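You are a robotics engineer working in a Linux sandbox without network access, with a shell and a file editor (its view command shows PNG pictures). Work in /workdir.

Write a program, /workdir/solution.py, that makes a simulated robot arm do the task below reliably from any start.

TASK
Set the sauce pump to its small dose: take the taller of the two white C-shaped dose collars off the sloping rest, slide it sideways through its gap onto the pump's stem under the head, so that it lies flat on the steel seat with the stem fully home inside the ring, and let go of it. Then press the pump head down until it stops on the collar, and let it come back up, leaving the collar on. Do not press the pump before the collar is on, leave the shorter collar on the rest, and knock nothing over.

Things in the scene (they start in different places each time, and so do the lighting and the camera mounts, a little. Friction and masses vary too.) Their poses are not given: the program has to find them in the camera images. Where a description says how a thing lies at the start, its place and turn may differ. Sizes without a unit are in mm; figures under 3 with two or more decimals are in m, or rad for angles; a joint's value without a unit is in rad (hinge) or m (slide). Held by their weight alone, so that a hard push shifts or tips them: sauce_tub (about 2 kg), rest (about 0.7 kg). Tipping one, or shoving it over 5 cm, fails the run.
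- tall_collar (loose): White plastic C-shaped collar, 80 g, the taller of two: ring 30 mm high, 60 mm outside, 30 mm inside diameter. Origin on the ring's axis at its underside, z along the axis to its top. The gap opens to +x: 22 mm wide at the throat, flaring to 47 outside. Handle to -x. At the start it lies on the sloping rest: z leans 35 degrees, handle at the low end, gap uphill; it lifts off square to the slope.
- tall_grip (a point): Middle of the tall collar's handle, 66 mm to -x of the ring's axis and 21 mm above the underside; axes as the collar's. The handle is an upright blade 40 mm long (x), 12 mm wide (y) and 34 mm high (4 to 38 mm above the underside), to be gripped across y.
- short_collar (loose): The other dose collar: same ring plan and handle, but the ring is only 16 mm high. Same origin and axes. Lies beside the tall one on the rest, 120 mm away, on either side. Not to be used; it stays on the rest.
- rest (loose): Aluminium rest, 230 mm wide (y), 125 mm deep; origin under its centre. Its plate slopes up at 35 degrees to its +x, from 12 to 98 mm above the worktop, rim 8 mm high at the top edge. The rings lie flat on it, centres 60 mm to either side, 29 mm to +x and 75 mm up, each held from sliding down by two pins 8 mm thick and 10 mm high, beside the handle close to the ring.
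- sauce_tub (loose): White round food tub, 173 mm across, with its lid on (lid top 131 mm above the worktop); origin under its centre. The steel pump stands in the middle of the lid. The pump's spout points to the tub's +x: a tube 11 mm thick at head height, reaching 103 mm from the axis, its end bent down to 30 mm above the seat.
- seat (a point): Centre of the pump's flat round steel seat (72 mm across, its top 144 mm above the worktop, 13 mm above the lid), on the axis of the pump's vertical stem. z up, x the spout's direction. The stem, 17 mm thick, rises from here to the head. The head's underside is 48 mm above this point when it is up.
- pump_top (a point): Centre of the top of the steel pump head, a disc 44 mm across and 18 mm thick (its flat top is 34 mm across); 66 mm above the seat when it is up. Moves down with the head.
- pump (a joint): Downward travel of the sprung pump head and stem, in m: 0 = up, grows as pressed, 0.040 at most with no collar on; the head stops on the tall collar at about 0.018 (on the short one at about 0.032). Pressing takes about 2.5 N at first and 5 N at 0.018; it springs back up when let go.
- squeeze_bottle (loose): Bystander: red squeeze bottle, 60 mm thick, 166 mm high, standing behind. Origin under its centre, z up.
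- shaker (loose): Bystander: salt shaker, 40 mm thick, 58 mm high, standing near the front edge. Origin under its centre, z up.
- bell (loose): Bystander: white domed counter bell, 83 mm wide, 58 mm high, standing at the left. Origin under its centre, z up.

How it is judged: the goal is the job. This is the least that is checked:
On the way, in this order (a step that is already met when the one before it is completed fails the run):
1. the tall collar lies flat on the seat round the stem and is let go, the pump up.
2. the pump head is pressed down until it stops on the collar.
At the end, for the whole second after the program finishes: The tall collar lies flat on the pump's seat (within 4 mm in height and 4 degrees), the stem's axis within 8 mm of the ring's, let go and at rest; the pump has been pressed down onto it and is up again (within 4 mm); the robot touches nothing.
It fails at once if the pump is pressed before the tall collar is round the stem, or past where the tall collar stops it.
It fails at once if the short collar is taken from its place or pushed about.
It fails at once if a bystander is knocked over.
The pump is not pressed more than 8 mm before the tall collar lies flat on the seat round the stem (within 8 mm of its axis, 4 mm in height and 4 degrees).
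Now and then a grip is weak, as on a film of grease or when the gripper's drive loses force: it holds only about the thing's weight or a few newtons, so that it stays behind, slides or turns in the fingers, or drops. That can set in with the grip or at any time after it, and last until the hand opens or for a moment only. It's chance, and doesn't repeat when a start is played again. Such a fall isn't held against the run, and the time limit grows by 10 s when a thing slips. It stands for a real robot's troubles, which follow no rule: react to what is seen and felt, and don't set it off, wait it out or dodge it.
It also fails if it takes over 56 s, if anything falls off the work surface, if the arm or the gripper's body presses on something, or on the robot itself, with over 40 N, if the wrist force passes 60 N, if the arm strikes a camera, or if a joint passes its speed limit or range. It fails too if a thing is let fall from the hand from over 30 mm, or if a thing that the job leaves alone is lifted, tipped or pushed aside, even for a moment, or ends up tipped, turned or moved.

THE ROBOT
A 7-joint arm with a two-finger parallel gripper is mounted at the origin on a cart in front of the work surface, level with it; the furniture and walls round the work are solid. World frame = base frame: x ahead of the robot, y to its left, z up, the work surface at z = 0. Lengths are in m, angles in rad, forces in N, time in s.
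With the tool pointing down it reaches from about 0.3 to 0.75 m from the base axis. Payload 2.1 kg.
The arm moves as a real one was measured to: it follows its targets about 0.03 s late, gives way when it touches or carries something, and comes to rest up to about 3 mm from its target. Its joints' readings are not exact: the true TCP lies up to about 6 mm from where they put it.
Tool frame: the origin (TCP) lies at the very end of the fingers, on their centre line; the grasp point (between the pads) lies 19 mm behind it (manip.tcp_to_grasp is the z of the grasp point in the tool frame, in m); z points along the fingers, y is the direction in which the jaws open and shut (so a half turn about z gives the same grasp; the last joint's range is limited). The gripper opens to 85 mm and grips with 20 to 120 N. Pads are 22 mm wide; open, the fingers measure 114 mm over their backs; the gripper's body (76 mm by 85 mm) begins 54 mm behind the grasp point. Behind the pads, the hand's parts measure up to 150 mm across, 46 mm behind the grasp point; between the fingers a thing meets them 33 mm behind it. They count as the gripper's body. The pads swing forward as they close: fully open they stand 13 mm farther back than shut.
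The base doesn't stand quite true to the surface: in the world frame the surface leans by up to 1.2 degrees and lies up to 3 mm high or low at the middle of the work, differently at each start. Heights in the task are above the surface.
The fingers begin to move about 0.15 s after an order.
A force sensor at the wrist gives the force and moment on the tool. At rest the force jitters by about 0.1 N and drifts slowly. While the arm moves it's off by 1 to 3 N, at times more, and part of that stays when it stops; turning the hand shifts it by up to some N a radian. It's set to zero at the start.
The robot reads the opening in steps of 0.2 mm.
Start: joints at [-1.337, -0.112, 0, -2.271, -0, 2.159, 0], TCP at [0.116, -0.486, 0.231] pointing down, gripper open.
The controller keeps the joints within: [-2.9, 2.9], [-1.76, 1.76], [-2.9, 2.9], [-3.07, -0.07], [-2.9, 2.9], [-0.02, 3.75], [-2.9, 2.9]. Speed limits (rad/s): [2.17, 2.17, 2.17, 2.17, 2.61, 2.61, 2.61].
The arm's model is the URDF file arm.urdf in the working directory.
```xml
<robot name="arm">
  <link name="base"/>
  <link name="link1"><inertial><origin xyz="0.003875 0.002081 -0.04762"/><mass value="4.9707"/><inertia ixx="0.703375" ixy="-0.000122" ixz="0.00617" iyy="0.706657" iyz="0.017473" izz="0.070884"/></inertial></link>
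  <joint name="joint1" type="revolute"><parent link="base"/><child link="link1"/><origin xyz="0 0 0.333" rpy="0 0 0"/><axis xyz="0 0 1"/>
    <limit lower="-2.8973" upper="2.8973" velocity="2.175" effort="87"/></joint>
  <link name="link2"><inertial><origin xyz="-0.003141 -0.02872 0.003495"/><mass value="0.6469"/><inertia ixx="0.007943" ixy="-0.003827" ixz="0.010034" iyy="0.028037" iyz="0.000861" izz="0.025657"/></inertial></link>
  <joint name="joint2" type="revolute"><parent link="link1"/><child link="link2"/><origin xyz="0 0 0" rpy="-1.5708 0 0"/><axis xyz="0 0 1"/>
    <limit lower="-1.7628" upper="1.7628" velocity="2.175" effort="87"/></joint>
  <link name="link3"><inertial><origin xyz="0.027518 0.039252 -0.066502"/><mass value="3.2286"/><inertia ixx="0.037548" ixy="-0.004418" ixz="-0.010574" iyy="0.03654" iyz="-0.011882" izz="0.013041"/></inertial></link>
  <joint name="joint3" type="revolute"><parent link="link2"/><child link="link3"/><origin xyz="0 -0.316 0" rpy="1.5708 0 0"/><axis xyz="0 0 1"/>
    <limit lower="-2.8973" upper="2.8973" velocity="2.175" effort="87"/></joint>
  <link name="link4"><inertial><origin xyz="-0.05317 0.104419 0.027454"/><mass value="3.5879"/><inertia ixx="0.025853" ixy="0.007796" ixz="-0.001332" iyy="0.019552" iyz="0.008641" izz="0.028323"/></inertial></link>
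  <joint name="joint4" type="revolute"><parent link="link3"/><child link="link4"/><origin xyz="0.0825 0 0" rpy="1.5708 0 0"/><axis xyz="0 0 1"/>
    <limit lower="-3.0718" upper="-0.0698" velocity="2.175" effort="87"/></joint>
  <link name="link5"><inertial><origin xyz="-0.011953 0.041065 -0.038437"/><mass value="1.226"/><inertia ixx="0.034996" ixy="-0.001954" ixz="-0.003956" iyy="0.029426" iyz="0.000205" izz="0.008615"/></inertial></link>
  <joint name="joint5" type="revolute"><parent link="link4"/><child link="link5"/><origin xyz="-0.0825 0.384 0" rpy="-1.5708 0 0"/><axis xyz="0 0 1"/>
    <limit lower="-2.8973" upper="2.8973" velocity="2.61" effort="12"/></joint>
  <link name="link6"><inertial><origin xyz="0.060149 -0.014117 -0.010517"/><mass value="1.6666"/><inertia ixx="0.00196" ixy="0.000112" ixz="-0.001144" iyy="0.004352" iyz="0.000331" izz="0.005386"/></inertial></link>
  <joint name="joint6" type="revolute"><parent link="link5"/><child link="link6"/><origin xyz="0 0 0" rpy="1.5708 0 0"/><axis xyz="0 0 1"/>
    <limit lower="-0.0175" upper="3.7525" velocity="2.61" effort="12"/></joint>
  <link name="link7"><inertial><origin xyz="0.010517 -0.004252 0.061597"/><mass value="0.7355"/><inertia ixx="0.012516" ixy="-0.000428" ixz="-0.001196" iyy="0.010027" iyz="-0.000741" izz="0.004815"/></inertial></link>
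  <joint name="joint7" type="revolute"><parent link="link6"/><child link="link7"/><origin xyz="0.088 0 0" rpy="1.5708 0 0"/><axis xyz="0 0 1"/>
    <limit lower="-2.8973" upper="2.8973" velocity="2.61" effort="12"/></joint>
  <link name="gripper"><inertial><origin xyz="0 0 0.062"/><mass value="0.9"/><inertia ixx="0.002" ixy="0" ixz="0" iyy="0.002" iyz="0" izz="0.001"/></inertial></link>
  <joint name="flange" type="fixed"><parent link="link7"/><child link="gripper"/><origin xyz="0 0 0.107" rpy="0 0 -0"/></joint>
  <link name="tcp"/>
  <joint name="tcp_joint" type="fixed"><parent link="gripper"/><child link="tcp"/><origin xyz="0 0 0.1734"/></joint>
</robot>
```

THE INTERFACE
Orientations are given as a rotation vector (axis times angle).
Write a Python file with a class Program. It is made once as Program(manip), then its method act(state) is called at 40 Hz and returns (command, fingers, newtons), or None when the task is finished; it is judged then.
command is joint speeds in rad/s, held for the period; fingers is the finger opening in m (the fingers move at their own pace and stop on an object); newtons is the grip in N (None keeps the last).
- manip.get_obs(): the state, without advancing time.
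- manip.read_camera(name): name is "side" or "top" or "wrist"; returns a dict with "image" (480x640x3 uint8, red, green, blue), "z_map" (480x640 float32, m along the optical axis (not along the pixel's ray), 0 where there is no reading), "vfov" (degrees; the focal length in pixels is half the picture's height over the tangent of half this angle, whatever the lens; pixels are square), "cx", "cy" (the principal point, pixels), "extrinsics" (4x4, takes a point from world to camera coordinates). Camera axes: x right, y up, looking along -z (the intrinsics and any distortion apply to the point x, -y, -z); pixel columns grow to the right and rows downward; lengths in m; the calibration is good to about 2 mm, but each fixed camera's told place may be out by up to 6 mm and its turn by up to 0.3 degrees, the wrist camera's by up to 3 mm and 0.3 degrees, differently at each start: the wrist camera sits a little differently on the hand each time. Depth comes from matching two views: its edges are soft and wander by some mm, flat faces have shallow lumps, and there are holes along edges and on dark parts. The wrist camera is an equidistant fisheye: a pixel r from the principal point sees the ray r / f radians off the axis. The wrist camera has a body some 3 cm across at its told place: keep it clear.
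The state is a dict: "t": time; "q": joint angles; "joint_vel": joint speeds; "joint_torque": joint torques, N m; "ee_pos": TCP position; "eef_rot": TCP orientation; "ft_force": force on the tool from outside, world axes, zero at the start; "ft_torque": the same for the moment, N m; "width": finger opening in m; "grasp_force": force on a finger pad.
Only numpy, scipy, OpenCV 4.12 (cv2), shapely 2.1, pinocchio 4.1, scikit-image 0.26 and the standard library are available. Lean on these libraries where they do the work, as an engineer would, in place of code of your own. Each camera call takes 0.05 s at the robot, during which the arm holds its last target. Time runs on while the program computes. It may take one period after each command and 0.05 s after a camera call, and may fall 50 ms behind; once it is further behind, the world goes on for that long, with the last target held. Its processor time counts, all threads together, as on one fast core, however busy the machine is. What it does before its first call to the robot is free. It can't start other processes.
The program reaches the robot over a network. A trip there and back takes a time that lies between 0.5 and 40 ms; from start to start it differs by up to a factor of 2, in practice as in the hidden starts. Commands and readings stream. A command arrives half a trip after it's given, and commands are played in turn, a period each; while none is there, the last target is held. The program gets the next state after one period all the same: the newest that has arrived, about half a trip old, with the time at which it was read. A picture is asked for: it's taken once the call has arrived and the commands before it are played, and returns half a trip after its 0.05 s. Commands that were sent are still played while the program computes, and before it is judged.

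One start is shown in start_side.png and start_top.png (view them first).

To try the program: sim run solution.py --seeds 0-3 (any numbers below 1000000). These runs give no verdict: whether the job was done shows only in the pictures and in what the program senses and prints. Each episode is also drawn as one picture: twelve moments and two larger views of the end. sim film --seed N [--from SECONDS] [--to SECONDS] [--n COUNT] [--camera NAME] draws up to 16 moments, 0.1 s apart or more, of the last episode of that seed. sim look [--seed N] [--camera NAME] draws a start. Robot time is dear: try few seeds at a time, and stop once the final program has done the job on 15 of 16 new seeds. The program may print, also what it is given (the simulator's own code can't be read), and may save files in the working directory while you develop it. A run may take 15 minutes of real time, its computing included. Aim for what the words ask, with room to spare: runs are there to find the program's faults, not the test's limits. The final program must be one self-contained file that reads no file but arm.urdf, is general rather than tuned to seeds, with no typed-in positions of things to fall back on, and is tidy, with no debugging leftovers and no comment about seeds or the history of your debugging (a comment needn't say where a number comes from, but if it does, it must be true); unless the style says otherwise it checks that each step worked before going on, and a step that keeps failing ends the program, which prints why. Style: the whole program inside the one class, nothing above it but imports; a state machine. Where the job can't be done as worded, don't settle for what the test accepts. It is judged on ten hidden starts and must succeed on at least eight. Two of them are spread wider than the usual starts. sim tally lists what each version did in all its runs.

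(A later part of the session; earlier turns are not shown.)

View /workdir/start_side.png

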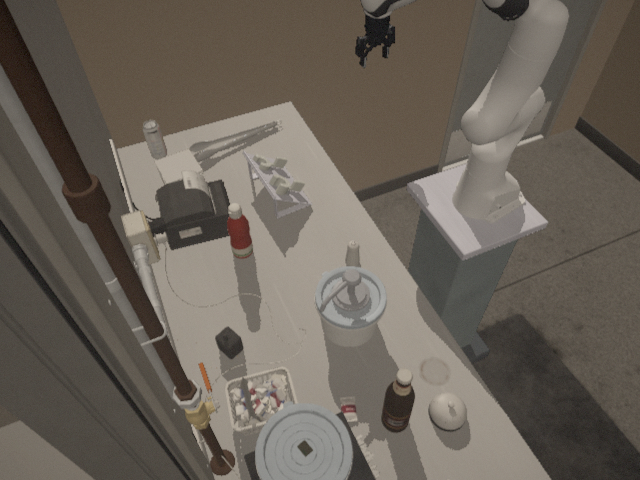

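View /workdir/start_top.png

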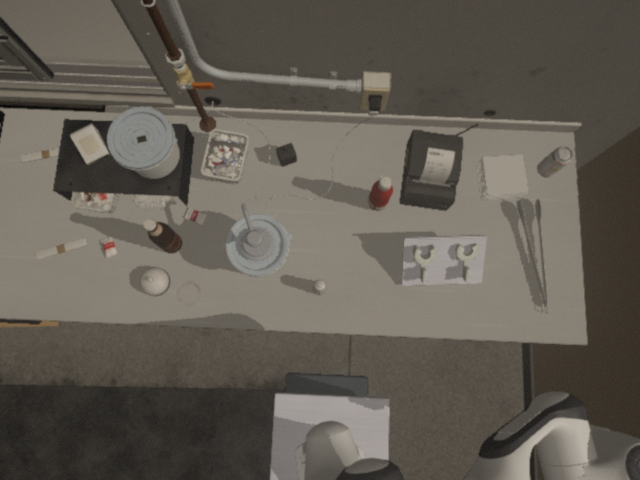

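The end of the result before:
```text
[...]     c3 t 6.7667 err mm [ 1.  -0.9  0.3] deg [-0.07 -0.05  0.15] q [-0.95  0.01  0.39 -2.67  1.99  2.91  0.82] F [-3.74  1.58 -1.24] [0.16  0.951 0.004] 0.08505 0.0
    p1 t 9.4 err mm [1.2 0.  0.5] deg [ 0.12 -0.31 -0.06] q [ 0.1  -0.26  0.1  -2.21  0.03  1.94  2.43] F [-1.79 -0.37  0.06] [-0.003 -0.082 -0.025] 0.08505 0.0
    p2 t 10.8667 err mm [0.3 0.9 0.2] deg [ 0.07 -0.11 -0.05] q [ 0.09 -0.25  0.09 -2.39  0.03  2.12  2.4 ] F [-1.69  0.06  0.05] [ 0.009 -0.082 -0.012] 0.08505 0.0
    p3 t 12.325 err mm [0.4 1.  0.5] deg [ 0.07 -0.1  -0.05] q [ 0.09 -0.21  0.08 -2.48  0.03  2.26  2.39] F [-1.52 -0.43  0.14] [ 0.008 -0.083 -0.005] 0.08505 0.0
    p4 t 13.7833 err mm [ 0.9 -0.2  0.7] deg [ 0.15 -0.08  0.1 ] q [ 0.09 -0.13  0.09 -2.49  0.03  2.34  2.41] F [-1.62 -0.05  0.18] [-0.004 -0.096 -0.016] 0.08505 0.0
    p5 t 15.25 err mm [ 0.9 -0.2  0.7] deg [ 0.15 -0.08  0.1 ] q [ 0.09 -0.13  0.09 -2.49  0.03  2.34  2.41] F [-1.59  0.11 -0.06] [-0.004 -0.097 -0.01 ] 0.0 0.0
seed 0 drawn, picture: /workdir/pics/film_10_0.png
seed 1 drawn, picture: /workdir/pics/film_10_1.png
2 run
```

```bash
cd /workdir; cat > dev/b.py <<'E'
from v import *
import sys
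sh,log,tab=pickle.load(open(f'../data/ex{sys.argv[1]}.pkl','rb'))
rows=[]
for n in sys.argv[2:]:
    c=sh[n];z=c['z_map']
    h=cv2.applyColorMap(np.clip((z-.05)/.25*255,0,255).astype('u1'),cv2.COLORMAP_TURBO);h[z==0]=0
    print(n,z[z>0].min())
    rows.append(np.hstack([c['image'][...,::-1],h]))
cv2.imwrite('../pics/a.png',np.vstack(rows))
E
cd dev; python3 b.py 0 p1 p2 p3 p5; cp ../pics/a.png ../pics/b.png;python3 b.py 0 rest c1 c2 c3
```

View /workdir/pics/a.png

View /workdir/pics/b.png

View /workdir/pics/film_10_1.png

```text
p1 0.05000038
p2 0.050000098
p3 0.050000288
p5 0.05000094
rest 0.050000057
c1 0.050000038
c2 0.050000425
c3 0.050000414
```

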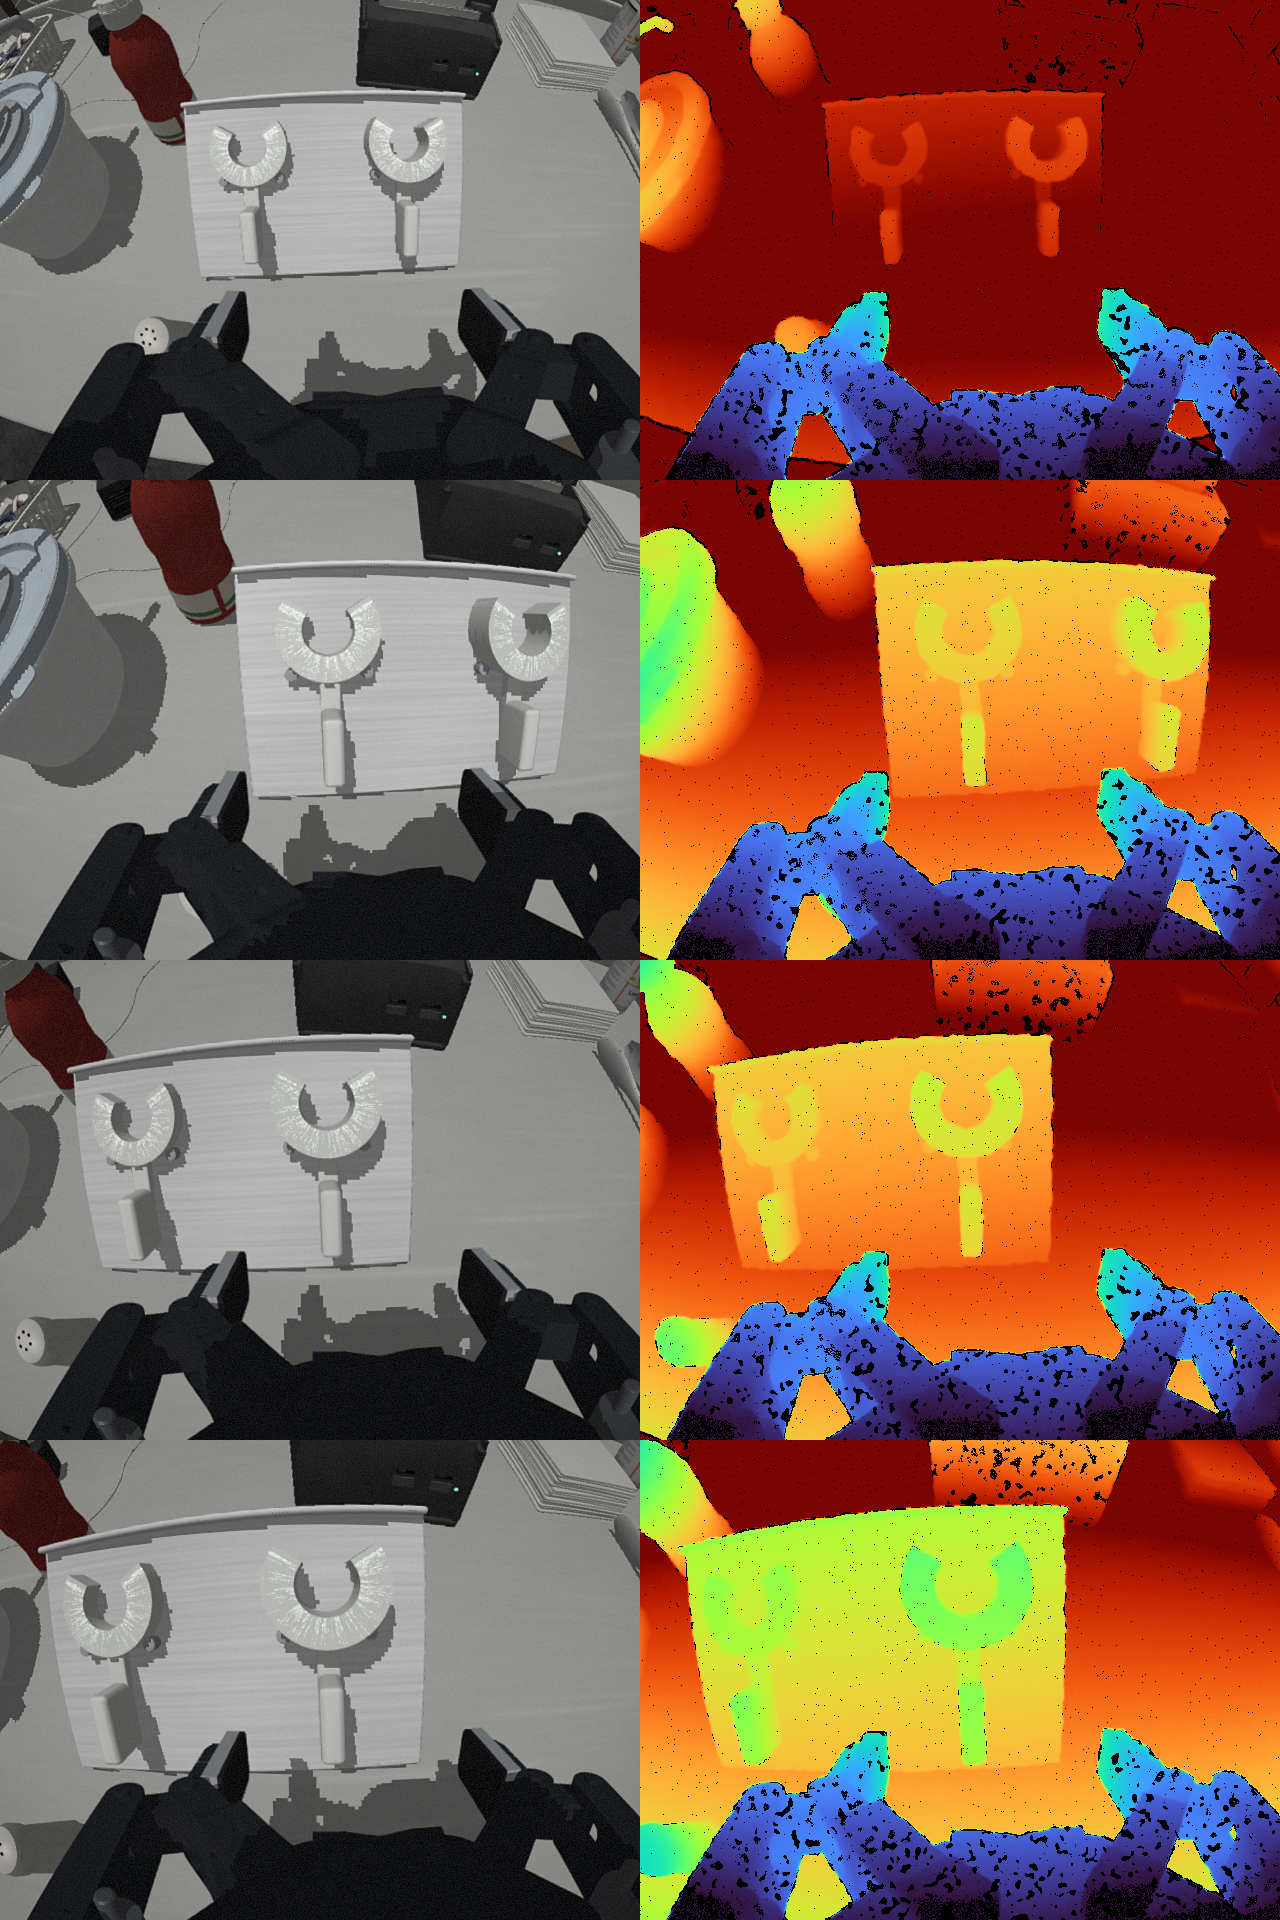

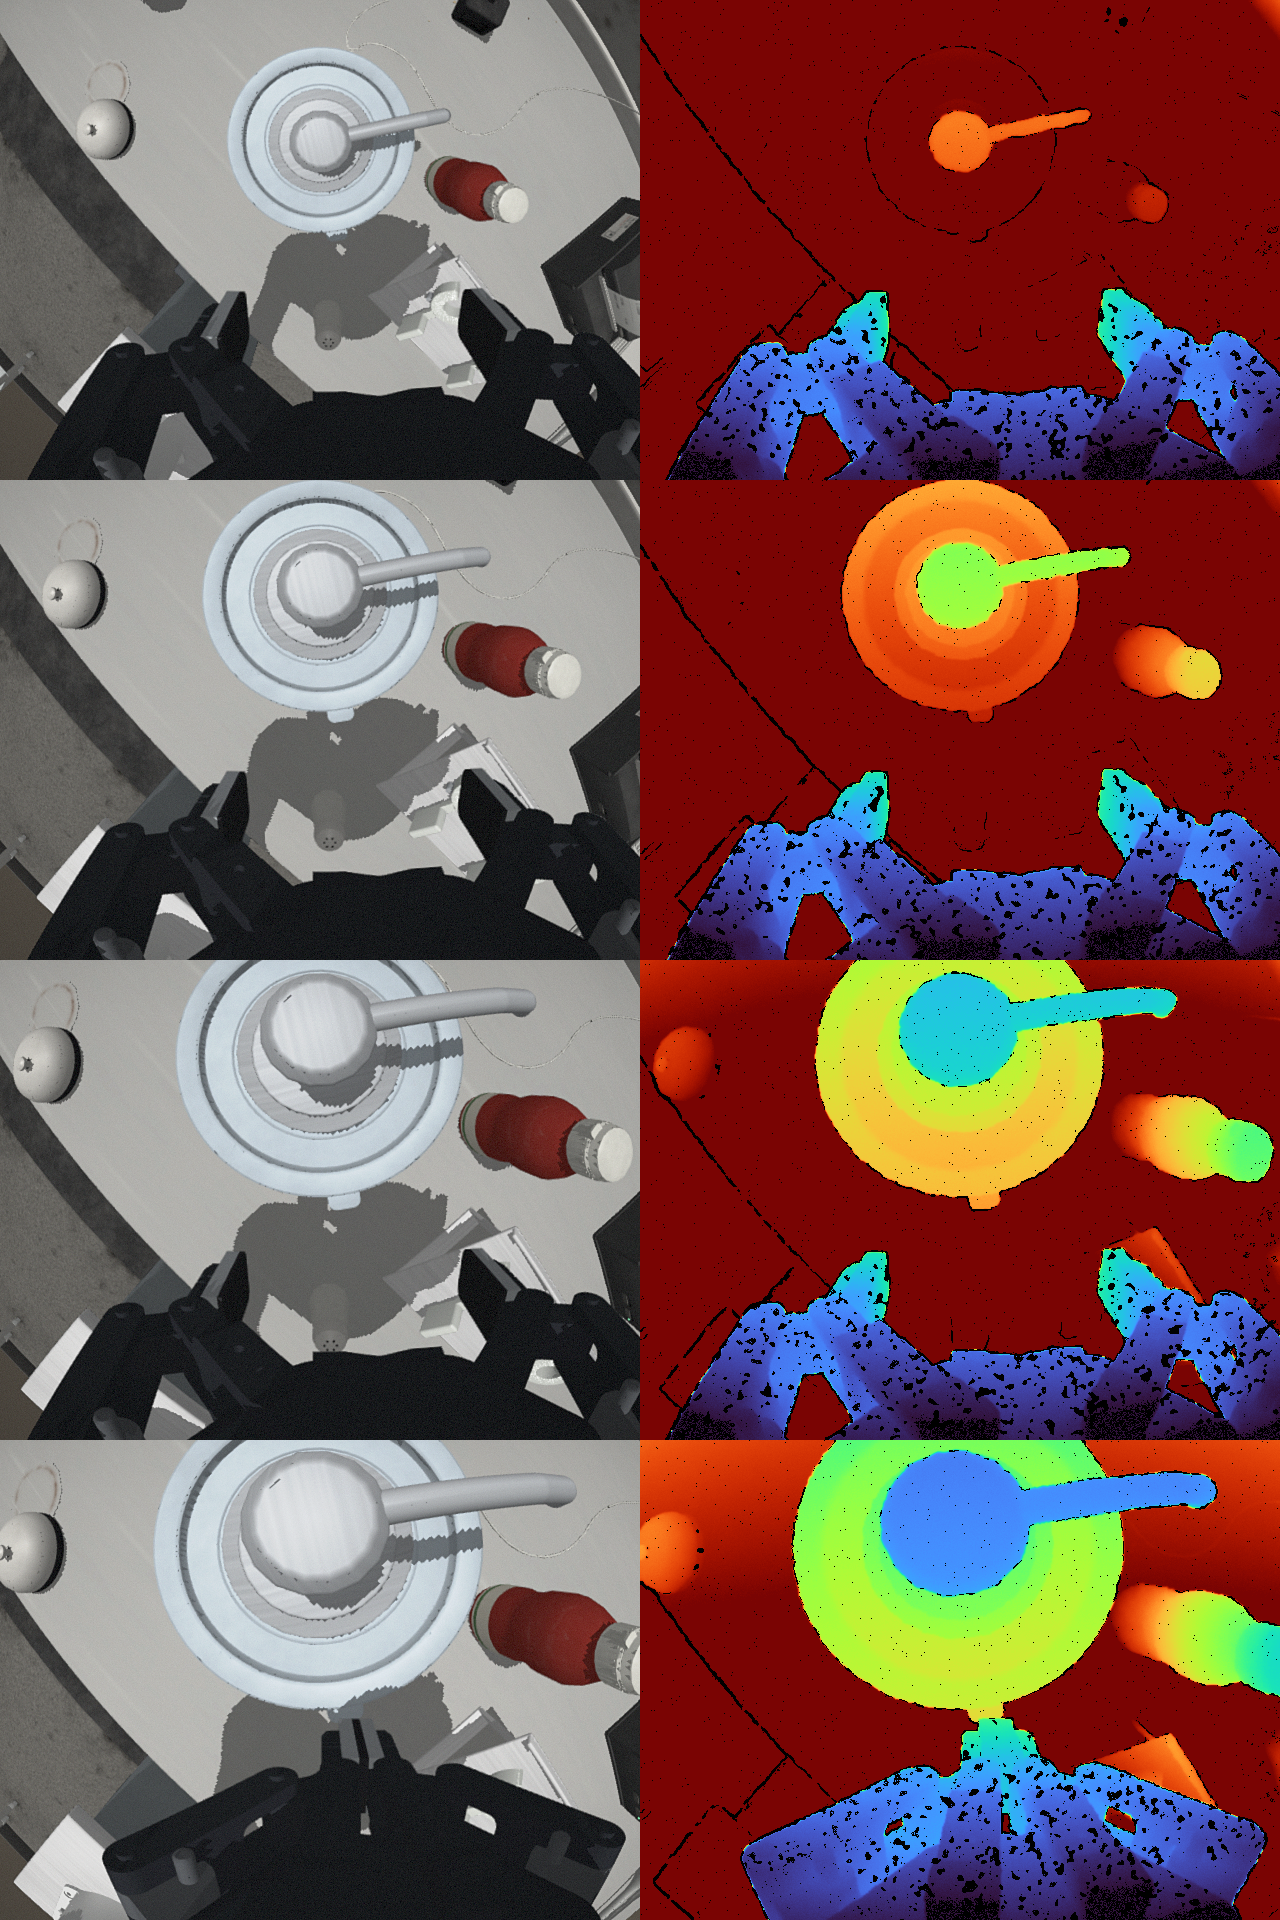

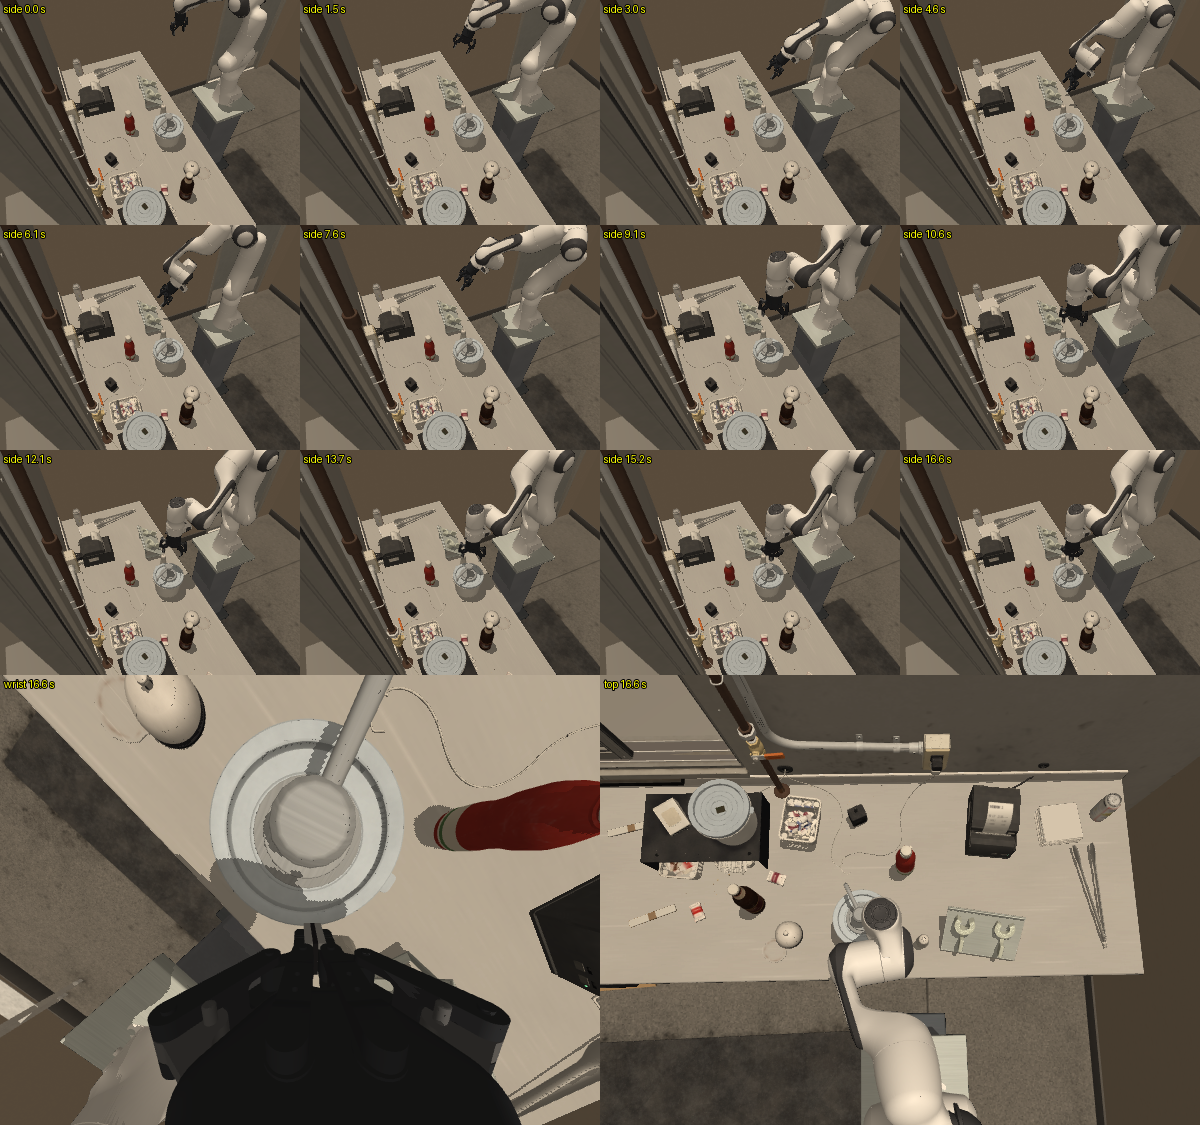

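```bash
cd /workdir/dev; cat > c.py <<'E'
from core import *
from v import cloud
c=Core(None)
out=[]
for e in (0,1):
  sh,log,tab=pickle.load(open(f'../data/ex{e}.pkl','rb'))
  def tool(n):
    s=sh[n];P=cloud(s,True)[s['z_map']>0];T=c.fk(s['st']['q']);return (P-T[:3,3])@T[:3,:3]
  for n in ('rest','p1'):
    P=tool(n);m=(abs(P[:,0])<.008)&(P[:,2]>-.04)&(P[:,2]<-.02)&(abs(P[:,1])<.05)
    print(n,[np.round(1e3*np.percentile(P[m&(P[:,1]*k>0),1],[10,50,90]),1) for k in(1,-1)])
  def plot(a,b,col,x0,y0,W=700,Hh=400,sc=5000):
    im=np.zeros((Hh,W,3),'u1');u=((a-x0)*sc).astype(int);v=Hh-1-((b-y0)*sc).astype(int);m=(u>=0)&(u<W)&(v>=0)&(v<Hh)
    im[::50]=60;im[:,::50]=60
    im[v[m],u[m]]=cv2.applyColorMap(np.clip(col[m]*255,0,255).astype('u1'),cv2.COLORMAP_TURBO)[:,0];return im
  P=tool('c3');P=np.c_[-P[:,0]-.066,P[:,1],.048-P[:,2]];P=P[(P[:,2]<.045)]
  Q=P[abs(P[:,1])<.035]
  out.append(np.hstack([plot(P[:,0],P[:,1],P[:,2]/.045,-.1,-.04),plot(Q[:,0],Q[:,2],abs(Q[:,1])/.035,-.1,-.02)]))
  s=sh['p2'];P=cloud(s,True)[s['z_map']>0];P=(P-tab[:3,3])@tab[:3,:3];T=c.fk(s['st']['q']);g=(T@[-.086,0,0,1])[:2]
  m=(np.hypot(*(P[:,:2]-g).T)<.035)&(P[:,2]>.206);g=P[m,:2].mean(0);r=np.hypot(*(P[:,:2]-g).T)
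  print(g,np.median(P[m,2]),np.median(P[(r>.031)&(r<.034),2]))
  s=sh['p4'];P2=cloud(s,True)[s['z_map']>0];P2=(P2-tab[:3,3])@tab[:3,:3];r2=np.hypot(*(P2[:,:2]-g).T)
  m=(r2<.035)&(P2[:,2]>.206);print(P2[m,:2].mean(0),np.median(P2[m,2]))
  out.append(np.hstack([plot(r,P[:,2],r*0+.5,0,.12,Hh=500),plot(r2,P2[:,2],r2*0+.5,0,.12,Hh=500)]))
cv2.imwrite('../pics/a.png',np.vstack(out))
E
python3 c.py
cat > k.py <<'E'
from core import *
c=Core(None);s=c
G=s.pose((-.066,0,.010),np.pi,0,np.pi)
np.set_printoptions(precision=2,suppress=True,linewidth=150)
def sv(q):return np.linalg.svd(pin.computeFrameJacobian(s.model,s.data,q,s.tcp,pin.LOCAL_WORLD_ALIGNED))[1][-1]
for x,y in((.38,-.1),(.42,-.14),(.42,-.3),(.5,-.2),(.64,-.3)):
 for yaw in(-.6,-.3,0,.3,.6):
  S=s.pose((x,y,0),yaw)@s.pose((.029,.06,.075),0,-np.radians(35))
  print(x,y,yaw)
  for q5 in(0,1.5,-1.5):
    q=s.ik(S@s.pose((0,0,.03))@G,np.array([-.3,0,0,-2.4,q5,2.8,2.6-q5 if q5>=0 else -1.4]),80)
    qs=[s.ik(S@s.pose((0,0,h))@G,q) for h in(0,.07)]
    print('   ',q,'margin %.2f'%min(np.minimum(a-s.lo,s.hi-a).min() for a in qs),'sv %.3f'%sv(q),'dq %.2f'%abs(qs[0]-qs[1]).max())
E
python3 k.py
```

View /workdir/pics/a.png

```text
rest [array([41.1, 41.3, 41.6]), array([-43.6, -43.2, -42.8])]
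p1 [array([41.1, 41.3, 41.6]), array([-43.7, -43.3, -42.9])]
[0.5737049  0.16435202] 0.20624879808969854 0.13990322878924571
[0.57322096 0.1649026 ] 0.20623471773485885
rest [array([44.3, 44.6, 44.8]), array([-40.8, -40.4, -40. ])]
p1 [array([44.3, 44.6, 44.9]), array([-40.8, -40.4, -40. ])]
[0.49110147 0.1503649 ] 0.21099466820327117 0.14547774719053336
[0.48733916 0.14876654] 0.2113392307775025
0.38 -0.1 -0.6
    [-2.01 -0.17  2.55 -3.01  1.07  3.67  3.24] margin -0.61 sv 0.050 dq 0.76
    [-1.3  -0.58  1.84 -2.72  2.56  3.18  1.82] margin 0.31 sv 0.107 dq 0.43
    [-0.14 -0.17  0.1  -2.9  -1.96  2.82 -0.68] margin 0.04 sv 0.083 dq 0.48
0.38 -0.1 -0.3
    [-0.98  0.32  1.24 -3.16  0.74  4.04  2.9 ] margin -0.41 sv 0.038 dq 1.03
    [-1.05 -0.55  1.52 -2.9   2.63  2.96  1.4 ] margin 0.10 sv 0.074 dq 0.67
    [-0.1  -0.2  -0.03 -2.91 -2.6   2.95 -0.4 ] margin 0.07 sv 0.084 dq 0.36
0.38 -0.1 0
    [ 1.51 -0.38 -1.71 -3.28  0.26  3.96  2.57] margin -0.34 sv 0.027 dq 1.35
    [-0.45 -0.29  0.49 -2.97  2.67  2.92  0.55] margin -0.01 sv 0.066 dq 0.58
    [ 0.69 -0.5  -1.31 -2.98 -2.67  2.92 -1.2 ] margin 0.01 sv 0.063 dq 0.78
0.38 -0.1 0.3
    [ 0.89 -0.81 -1.34 -3.24  0.77  3.64  1.51] margin -0.22 sv 0.044 dq 1.22
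    [ 0.47 -0.38 -0.75 -2.98  2.26  3.04  0.28] margin 0.04 sv 0.085 dq 0.51
    [ 0.74 -0.6  -1.69 -2.89 -2.61  3.14 -1.86] margin 0.14 sv 0.085 dq 0.56
0.38 -0.1 0.6
    [-0.51 -0.32  0.06 -3.06  1.47  2.6   0.73] margin -0.07 sv 0.082 dq 0.53
    [-0.52 -0.32  0.07 -3.06  1.47  2.6   0.73] margin -0.07 sv 0.082 dq 0.53
    [ 0.99 -0.51 -1.99 -2.72 -2.59  3.43 -2.17] margin 0.18 sv 0.103 dq 0.38
0.42 -0.14 -0.6
    [-2.32 -0.19  2.62 -2.95  0.85  3.66  3.22] margin -0.52 sv 0.057 dq 0.69
    [-1.57 -0.56  1.89 -2.63  2.55  3.13  1.65] margin 0.33 sv 0.115 dq 0.41
    [-0.18 -0.06  0.01 -2.77 -2.07  2.86 -0.69] margin 0.19 sv 0.088 dq 0.38
0.42 -0.14 -0.3
    [-1.14  0.32  1.19 -3.07  0.62  3.93  2.77] margin -0.29 sv 0.050 dq 0.99
    [-1.38 -0.45  1.57 -2.79  2.59  2.93  1.19] margin 0.21 sv 0.072 dq 0.70
    [ 0.32 -0.09 -0.57 -2.77 -2.71  2.97 -0.41] margin -0.01 sv 0.059 dq 0.73
0.42 -0.14 0
    [ 1.37 -0.44 -1.69 -3.15  0.28  3.81  2.4 ] margin -0.18 sv 0.043 dq 1.02
    [-0.23 -0.13  0.07 -2.83  2.59  2.95  0.42] margin 0.15 sv 0.083 dq 0.38
    [ 0.91 -0.52 -1.59 -2.82 -2.6   2.96 -1.36] margin 0.18 sv 0.080 dq 0.63
0.42 -0.14 0.3
    [-0.18 -0.19 -0.12 -2.92  1.91  2.81  0.69] margin 0.03 sv 0.081 dq 0.51
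    [-0.2  -0.19 -0.11 -2.92  1.91  2.81  0.69] margin 0.03 sv 0.081 dq 0.50
    [ 0.97 -0.57 -1.85 -2.72 -2.56  3.2  -1.86] margin 0.31 sv 0.107 dq 0.43
0.42 -0.14 0.6
    [-0.54 -0.15  0.02 -2.89  1.4   2.59  0.74] margin 0.12 sv 0.107 dq 0.39
    [-0.55 -0.15  0.03 -2.89  1.4   2.58  0.74] margin 0.12 sv 0.108 dq 0.39
    [ 1.24 -0.52 -2.15 -2.53 -2.61  3.5  -2.08] margin 0.13 sv 0.125 dq 0.25
0.42 -0.3 -0.6
    [-1.22  0.31  0.91 -2.86  0.62  3.78  2.7 ] margin -0.19 sv 0.095 dq 0.47
    [ 0.92  0.36 -1.19 -2.56  2.58  3.    1.04] margin 0.24 sv 0.087 dq 0.58
    [-1.09  0.11  0.52 -2.54 -2.65  3.02 -0.5 ] margin 0.17 sv 0.082 dq 0.27
0.42 -0.3 -0.3
    [ 1.26 -0.5  -1.81 -2.93  0.46  3.71  2.24] margin -0.03 sv 0.075 dq 0.66
    [-0.47  0.05 -0.   -2.61  2.47  2.99  0.53] margin 0.34 sv 0.081 dq 0.33
    [-2.11  0.47  1.27 -2.59 -2.56  3.02 -1.3 ] margin 0.33 sv 0.102 dq 0.48
0.42 -0.3 0
    [-0.58 -0.   -0.01 -2.71  1.84  2.8   0.78] margin 0.26 sv 0.099 dq 0.35
    [-0.59 -0.   -0.   -2.71  1.84  2.8   0.78] margin 0.26 sv 0.099 dq 0.35
    [-0.61 -0.    0.01 -2.71 -4.45  2.8   0.78] margin -1.77 sv 0.099 dq 0.35
0.42 -0.3 0.3
    [-0.77  0.02 -0.01 -2.69  1.37  2.6   0.81] margin 0.33 sv 0.133 dq 0.29
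    [-0.78  0.02 -0.   -2.69  1.37  2.6   0.81] margin 0.33 sv 0.133 dq 0.29
    [-1.84  0.54  0.77 -2.31 -2.53  3.57 -2.03] margin 0.09 sv 0.130 dq 0.18
0.42 -0.3 0.6
    [-0.9   0.1  -0.01 -2.56  1.02  2.41  0.76] margin 0.50 sv 0.190 dq 0.20
    [-0.91  0.1  -0.01 -2.56  1.02  2.41  0.76] margin 0.50 sv 0.190 dq 0.20
    [-1.56  0.61  0.49 -2.05 -2.62  3.85 -2.16] margin -0.18 sv 0.156 dq 0.15
0.5 -0.2 -0.6
    [-2.14  2.46  1.16 -2.77 -2.9   1.22  4.  ] margin -1.10 sv 0.122 dq 0.21
    [ 1.    0.5  -0.96 -2.36  2.55  3.17  1.38] margin 0.33 sv 0.112 dq 0.30
    [-0.3   0.15  0.   -2.5  -2.07  2.95 -0.81] margin 0.46 sv 0.087 dq 0.28
0.5 -0.2 -0.3
    [-1.02  0.32  0.89 -2.83  0.53  3.73  2.66] margin -0.09 sv 0.097 dq 0.41
    [ 0.87  0.27 -0.97 -2.49  2.6   3.02  0.85] margin 0.06 sv 0.083 dq 0.53
    [-1.16  0.2   0.78 -2.49 -2.62  3.03 -0.68] margin 0.03 sv 0.081 dq 0.47
0.5 -0.2 0
    [-0.24  0.08 -0.   -2.58  2.27  2.96  0.67] margin 0.38 sv 0.084 dq 0.32
    [-0.24  0.08  0.   -2.58  2.27  2.96  0.67] margin 0.38 sv 0.083 dq 0.32
    [-1.76  0.49  1.15 -2.51 -2.56  3.09 -1.36] margin 0.33 sv 0.113 dq 0.39
0.5 -0.2 0.3
    [-0.39  0.04 -0.   -2.66  1.7   2.76  0.83] margin 0.32 sv 0.109 dq 0.31
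    [-0.39  0.04 -0.   -2.66  1.7   2.76  0.83] margin 0.32 sv 0.109 dq 0.31
    [-1.72  0.53  0.9  -2.47 -2.14  3.34 -2.22] margin 0.26 sv 0.080 dq 0.30
0.5 -0.2 0.6
    [-0.56  0.08 -0.   -2.6   1.28  2.56  0.83] margin 0.42 sv 0.151 dq 0.25
    [-0.56  0.08 -0.   -2.6   1.28  2.56  0.83] margin 0.42 sv 0.151 dq 0.25
    [-1.46  0.58  0.66 -2.18 -2.56  3.65 -2.  ] margin 0.02 sv 0.138 dq 0.16
0.64 -0.3 -0.6
    [ 0.22  0.58 -0.37 -2.12  1.13  3.27  2.55] margin 0.27 sv 0.052 dq 0.33
    [-0.04  0.63 -0.12 -1.76  2.36  3.43  1.18] margin 0.30 sv 0.081 dq 0.20
    [-0.43  0.48 -0.   -2.06 -1.56  3.04 -1.44] margin 0.70 sv 0.074 dq 0.22
0.64 -0.3 -0.3
    [-0.62  0.47  0.35 -2.31  0.51  3.41  2.56] margin 0.33 sv 0.104 dq 0.23
    [-0.22  0.48  0.01 -2.03  1.91  3.2   1.31] margin 0.51 sv 0.043 dq 0.22
    [-0.55  0.52  0.03 -1.95 -2.15  3.28 -1.18] margin 0.42 sv 0.052 dq 0.20
0.64 -0.3 0
    [-0.35  0.4   0.02 -2.16  1.6   2.96  1.26] margin 0.78 sv 0.091 dq 0.22
    [-0.33  0.4  -0.   -2.16  1.6   2.95  1.26] margin 0.79 sv 0.092 dq 0.22
    [-0.88  0.6   0.26 -1.89 -2.23  3.43 -1.52] margin 0.28 sv 0.071 dq 0.19
0.64 -0.3 0.3
    [-0.48  0.39  0.01 -2.17  1.3   2.71  1.19] margin 0.83 sv 0.150 dq 0.19
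    [-0.47  0.39 -0.   -2.17  1.31  2.71  1.19] margin 0.83 sv 0.151 dq 0.19
    [-1.    0.75  0.37 -1.66 -2.57  3.67 -1.53] margin 0.04 sv 0.119 dq 0.16
0.64 -0.3 0.6
    [-0.6   0.45  0.   -2.06  1.03  2.47  1.1 ] margin 0.98 sv 0.192 dq 0.15
    [-0.6   0.45 -0.   -2.06  1.03  2.47  1.09] margin 0.98 sv 0.192 dq 0.15
    [-0.95  0.92  0.29 -1.34 -2.63  3.99 -1.71] margin -0.28 sv 0.106 dq 0.13
```

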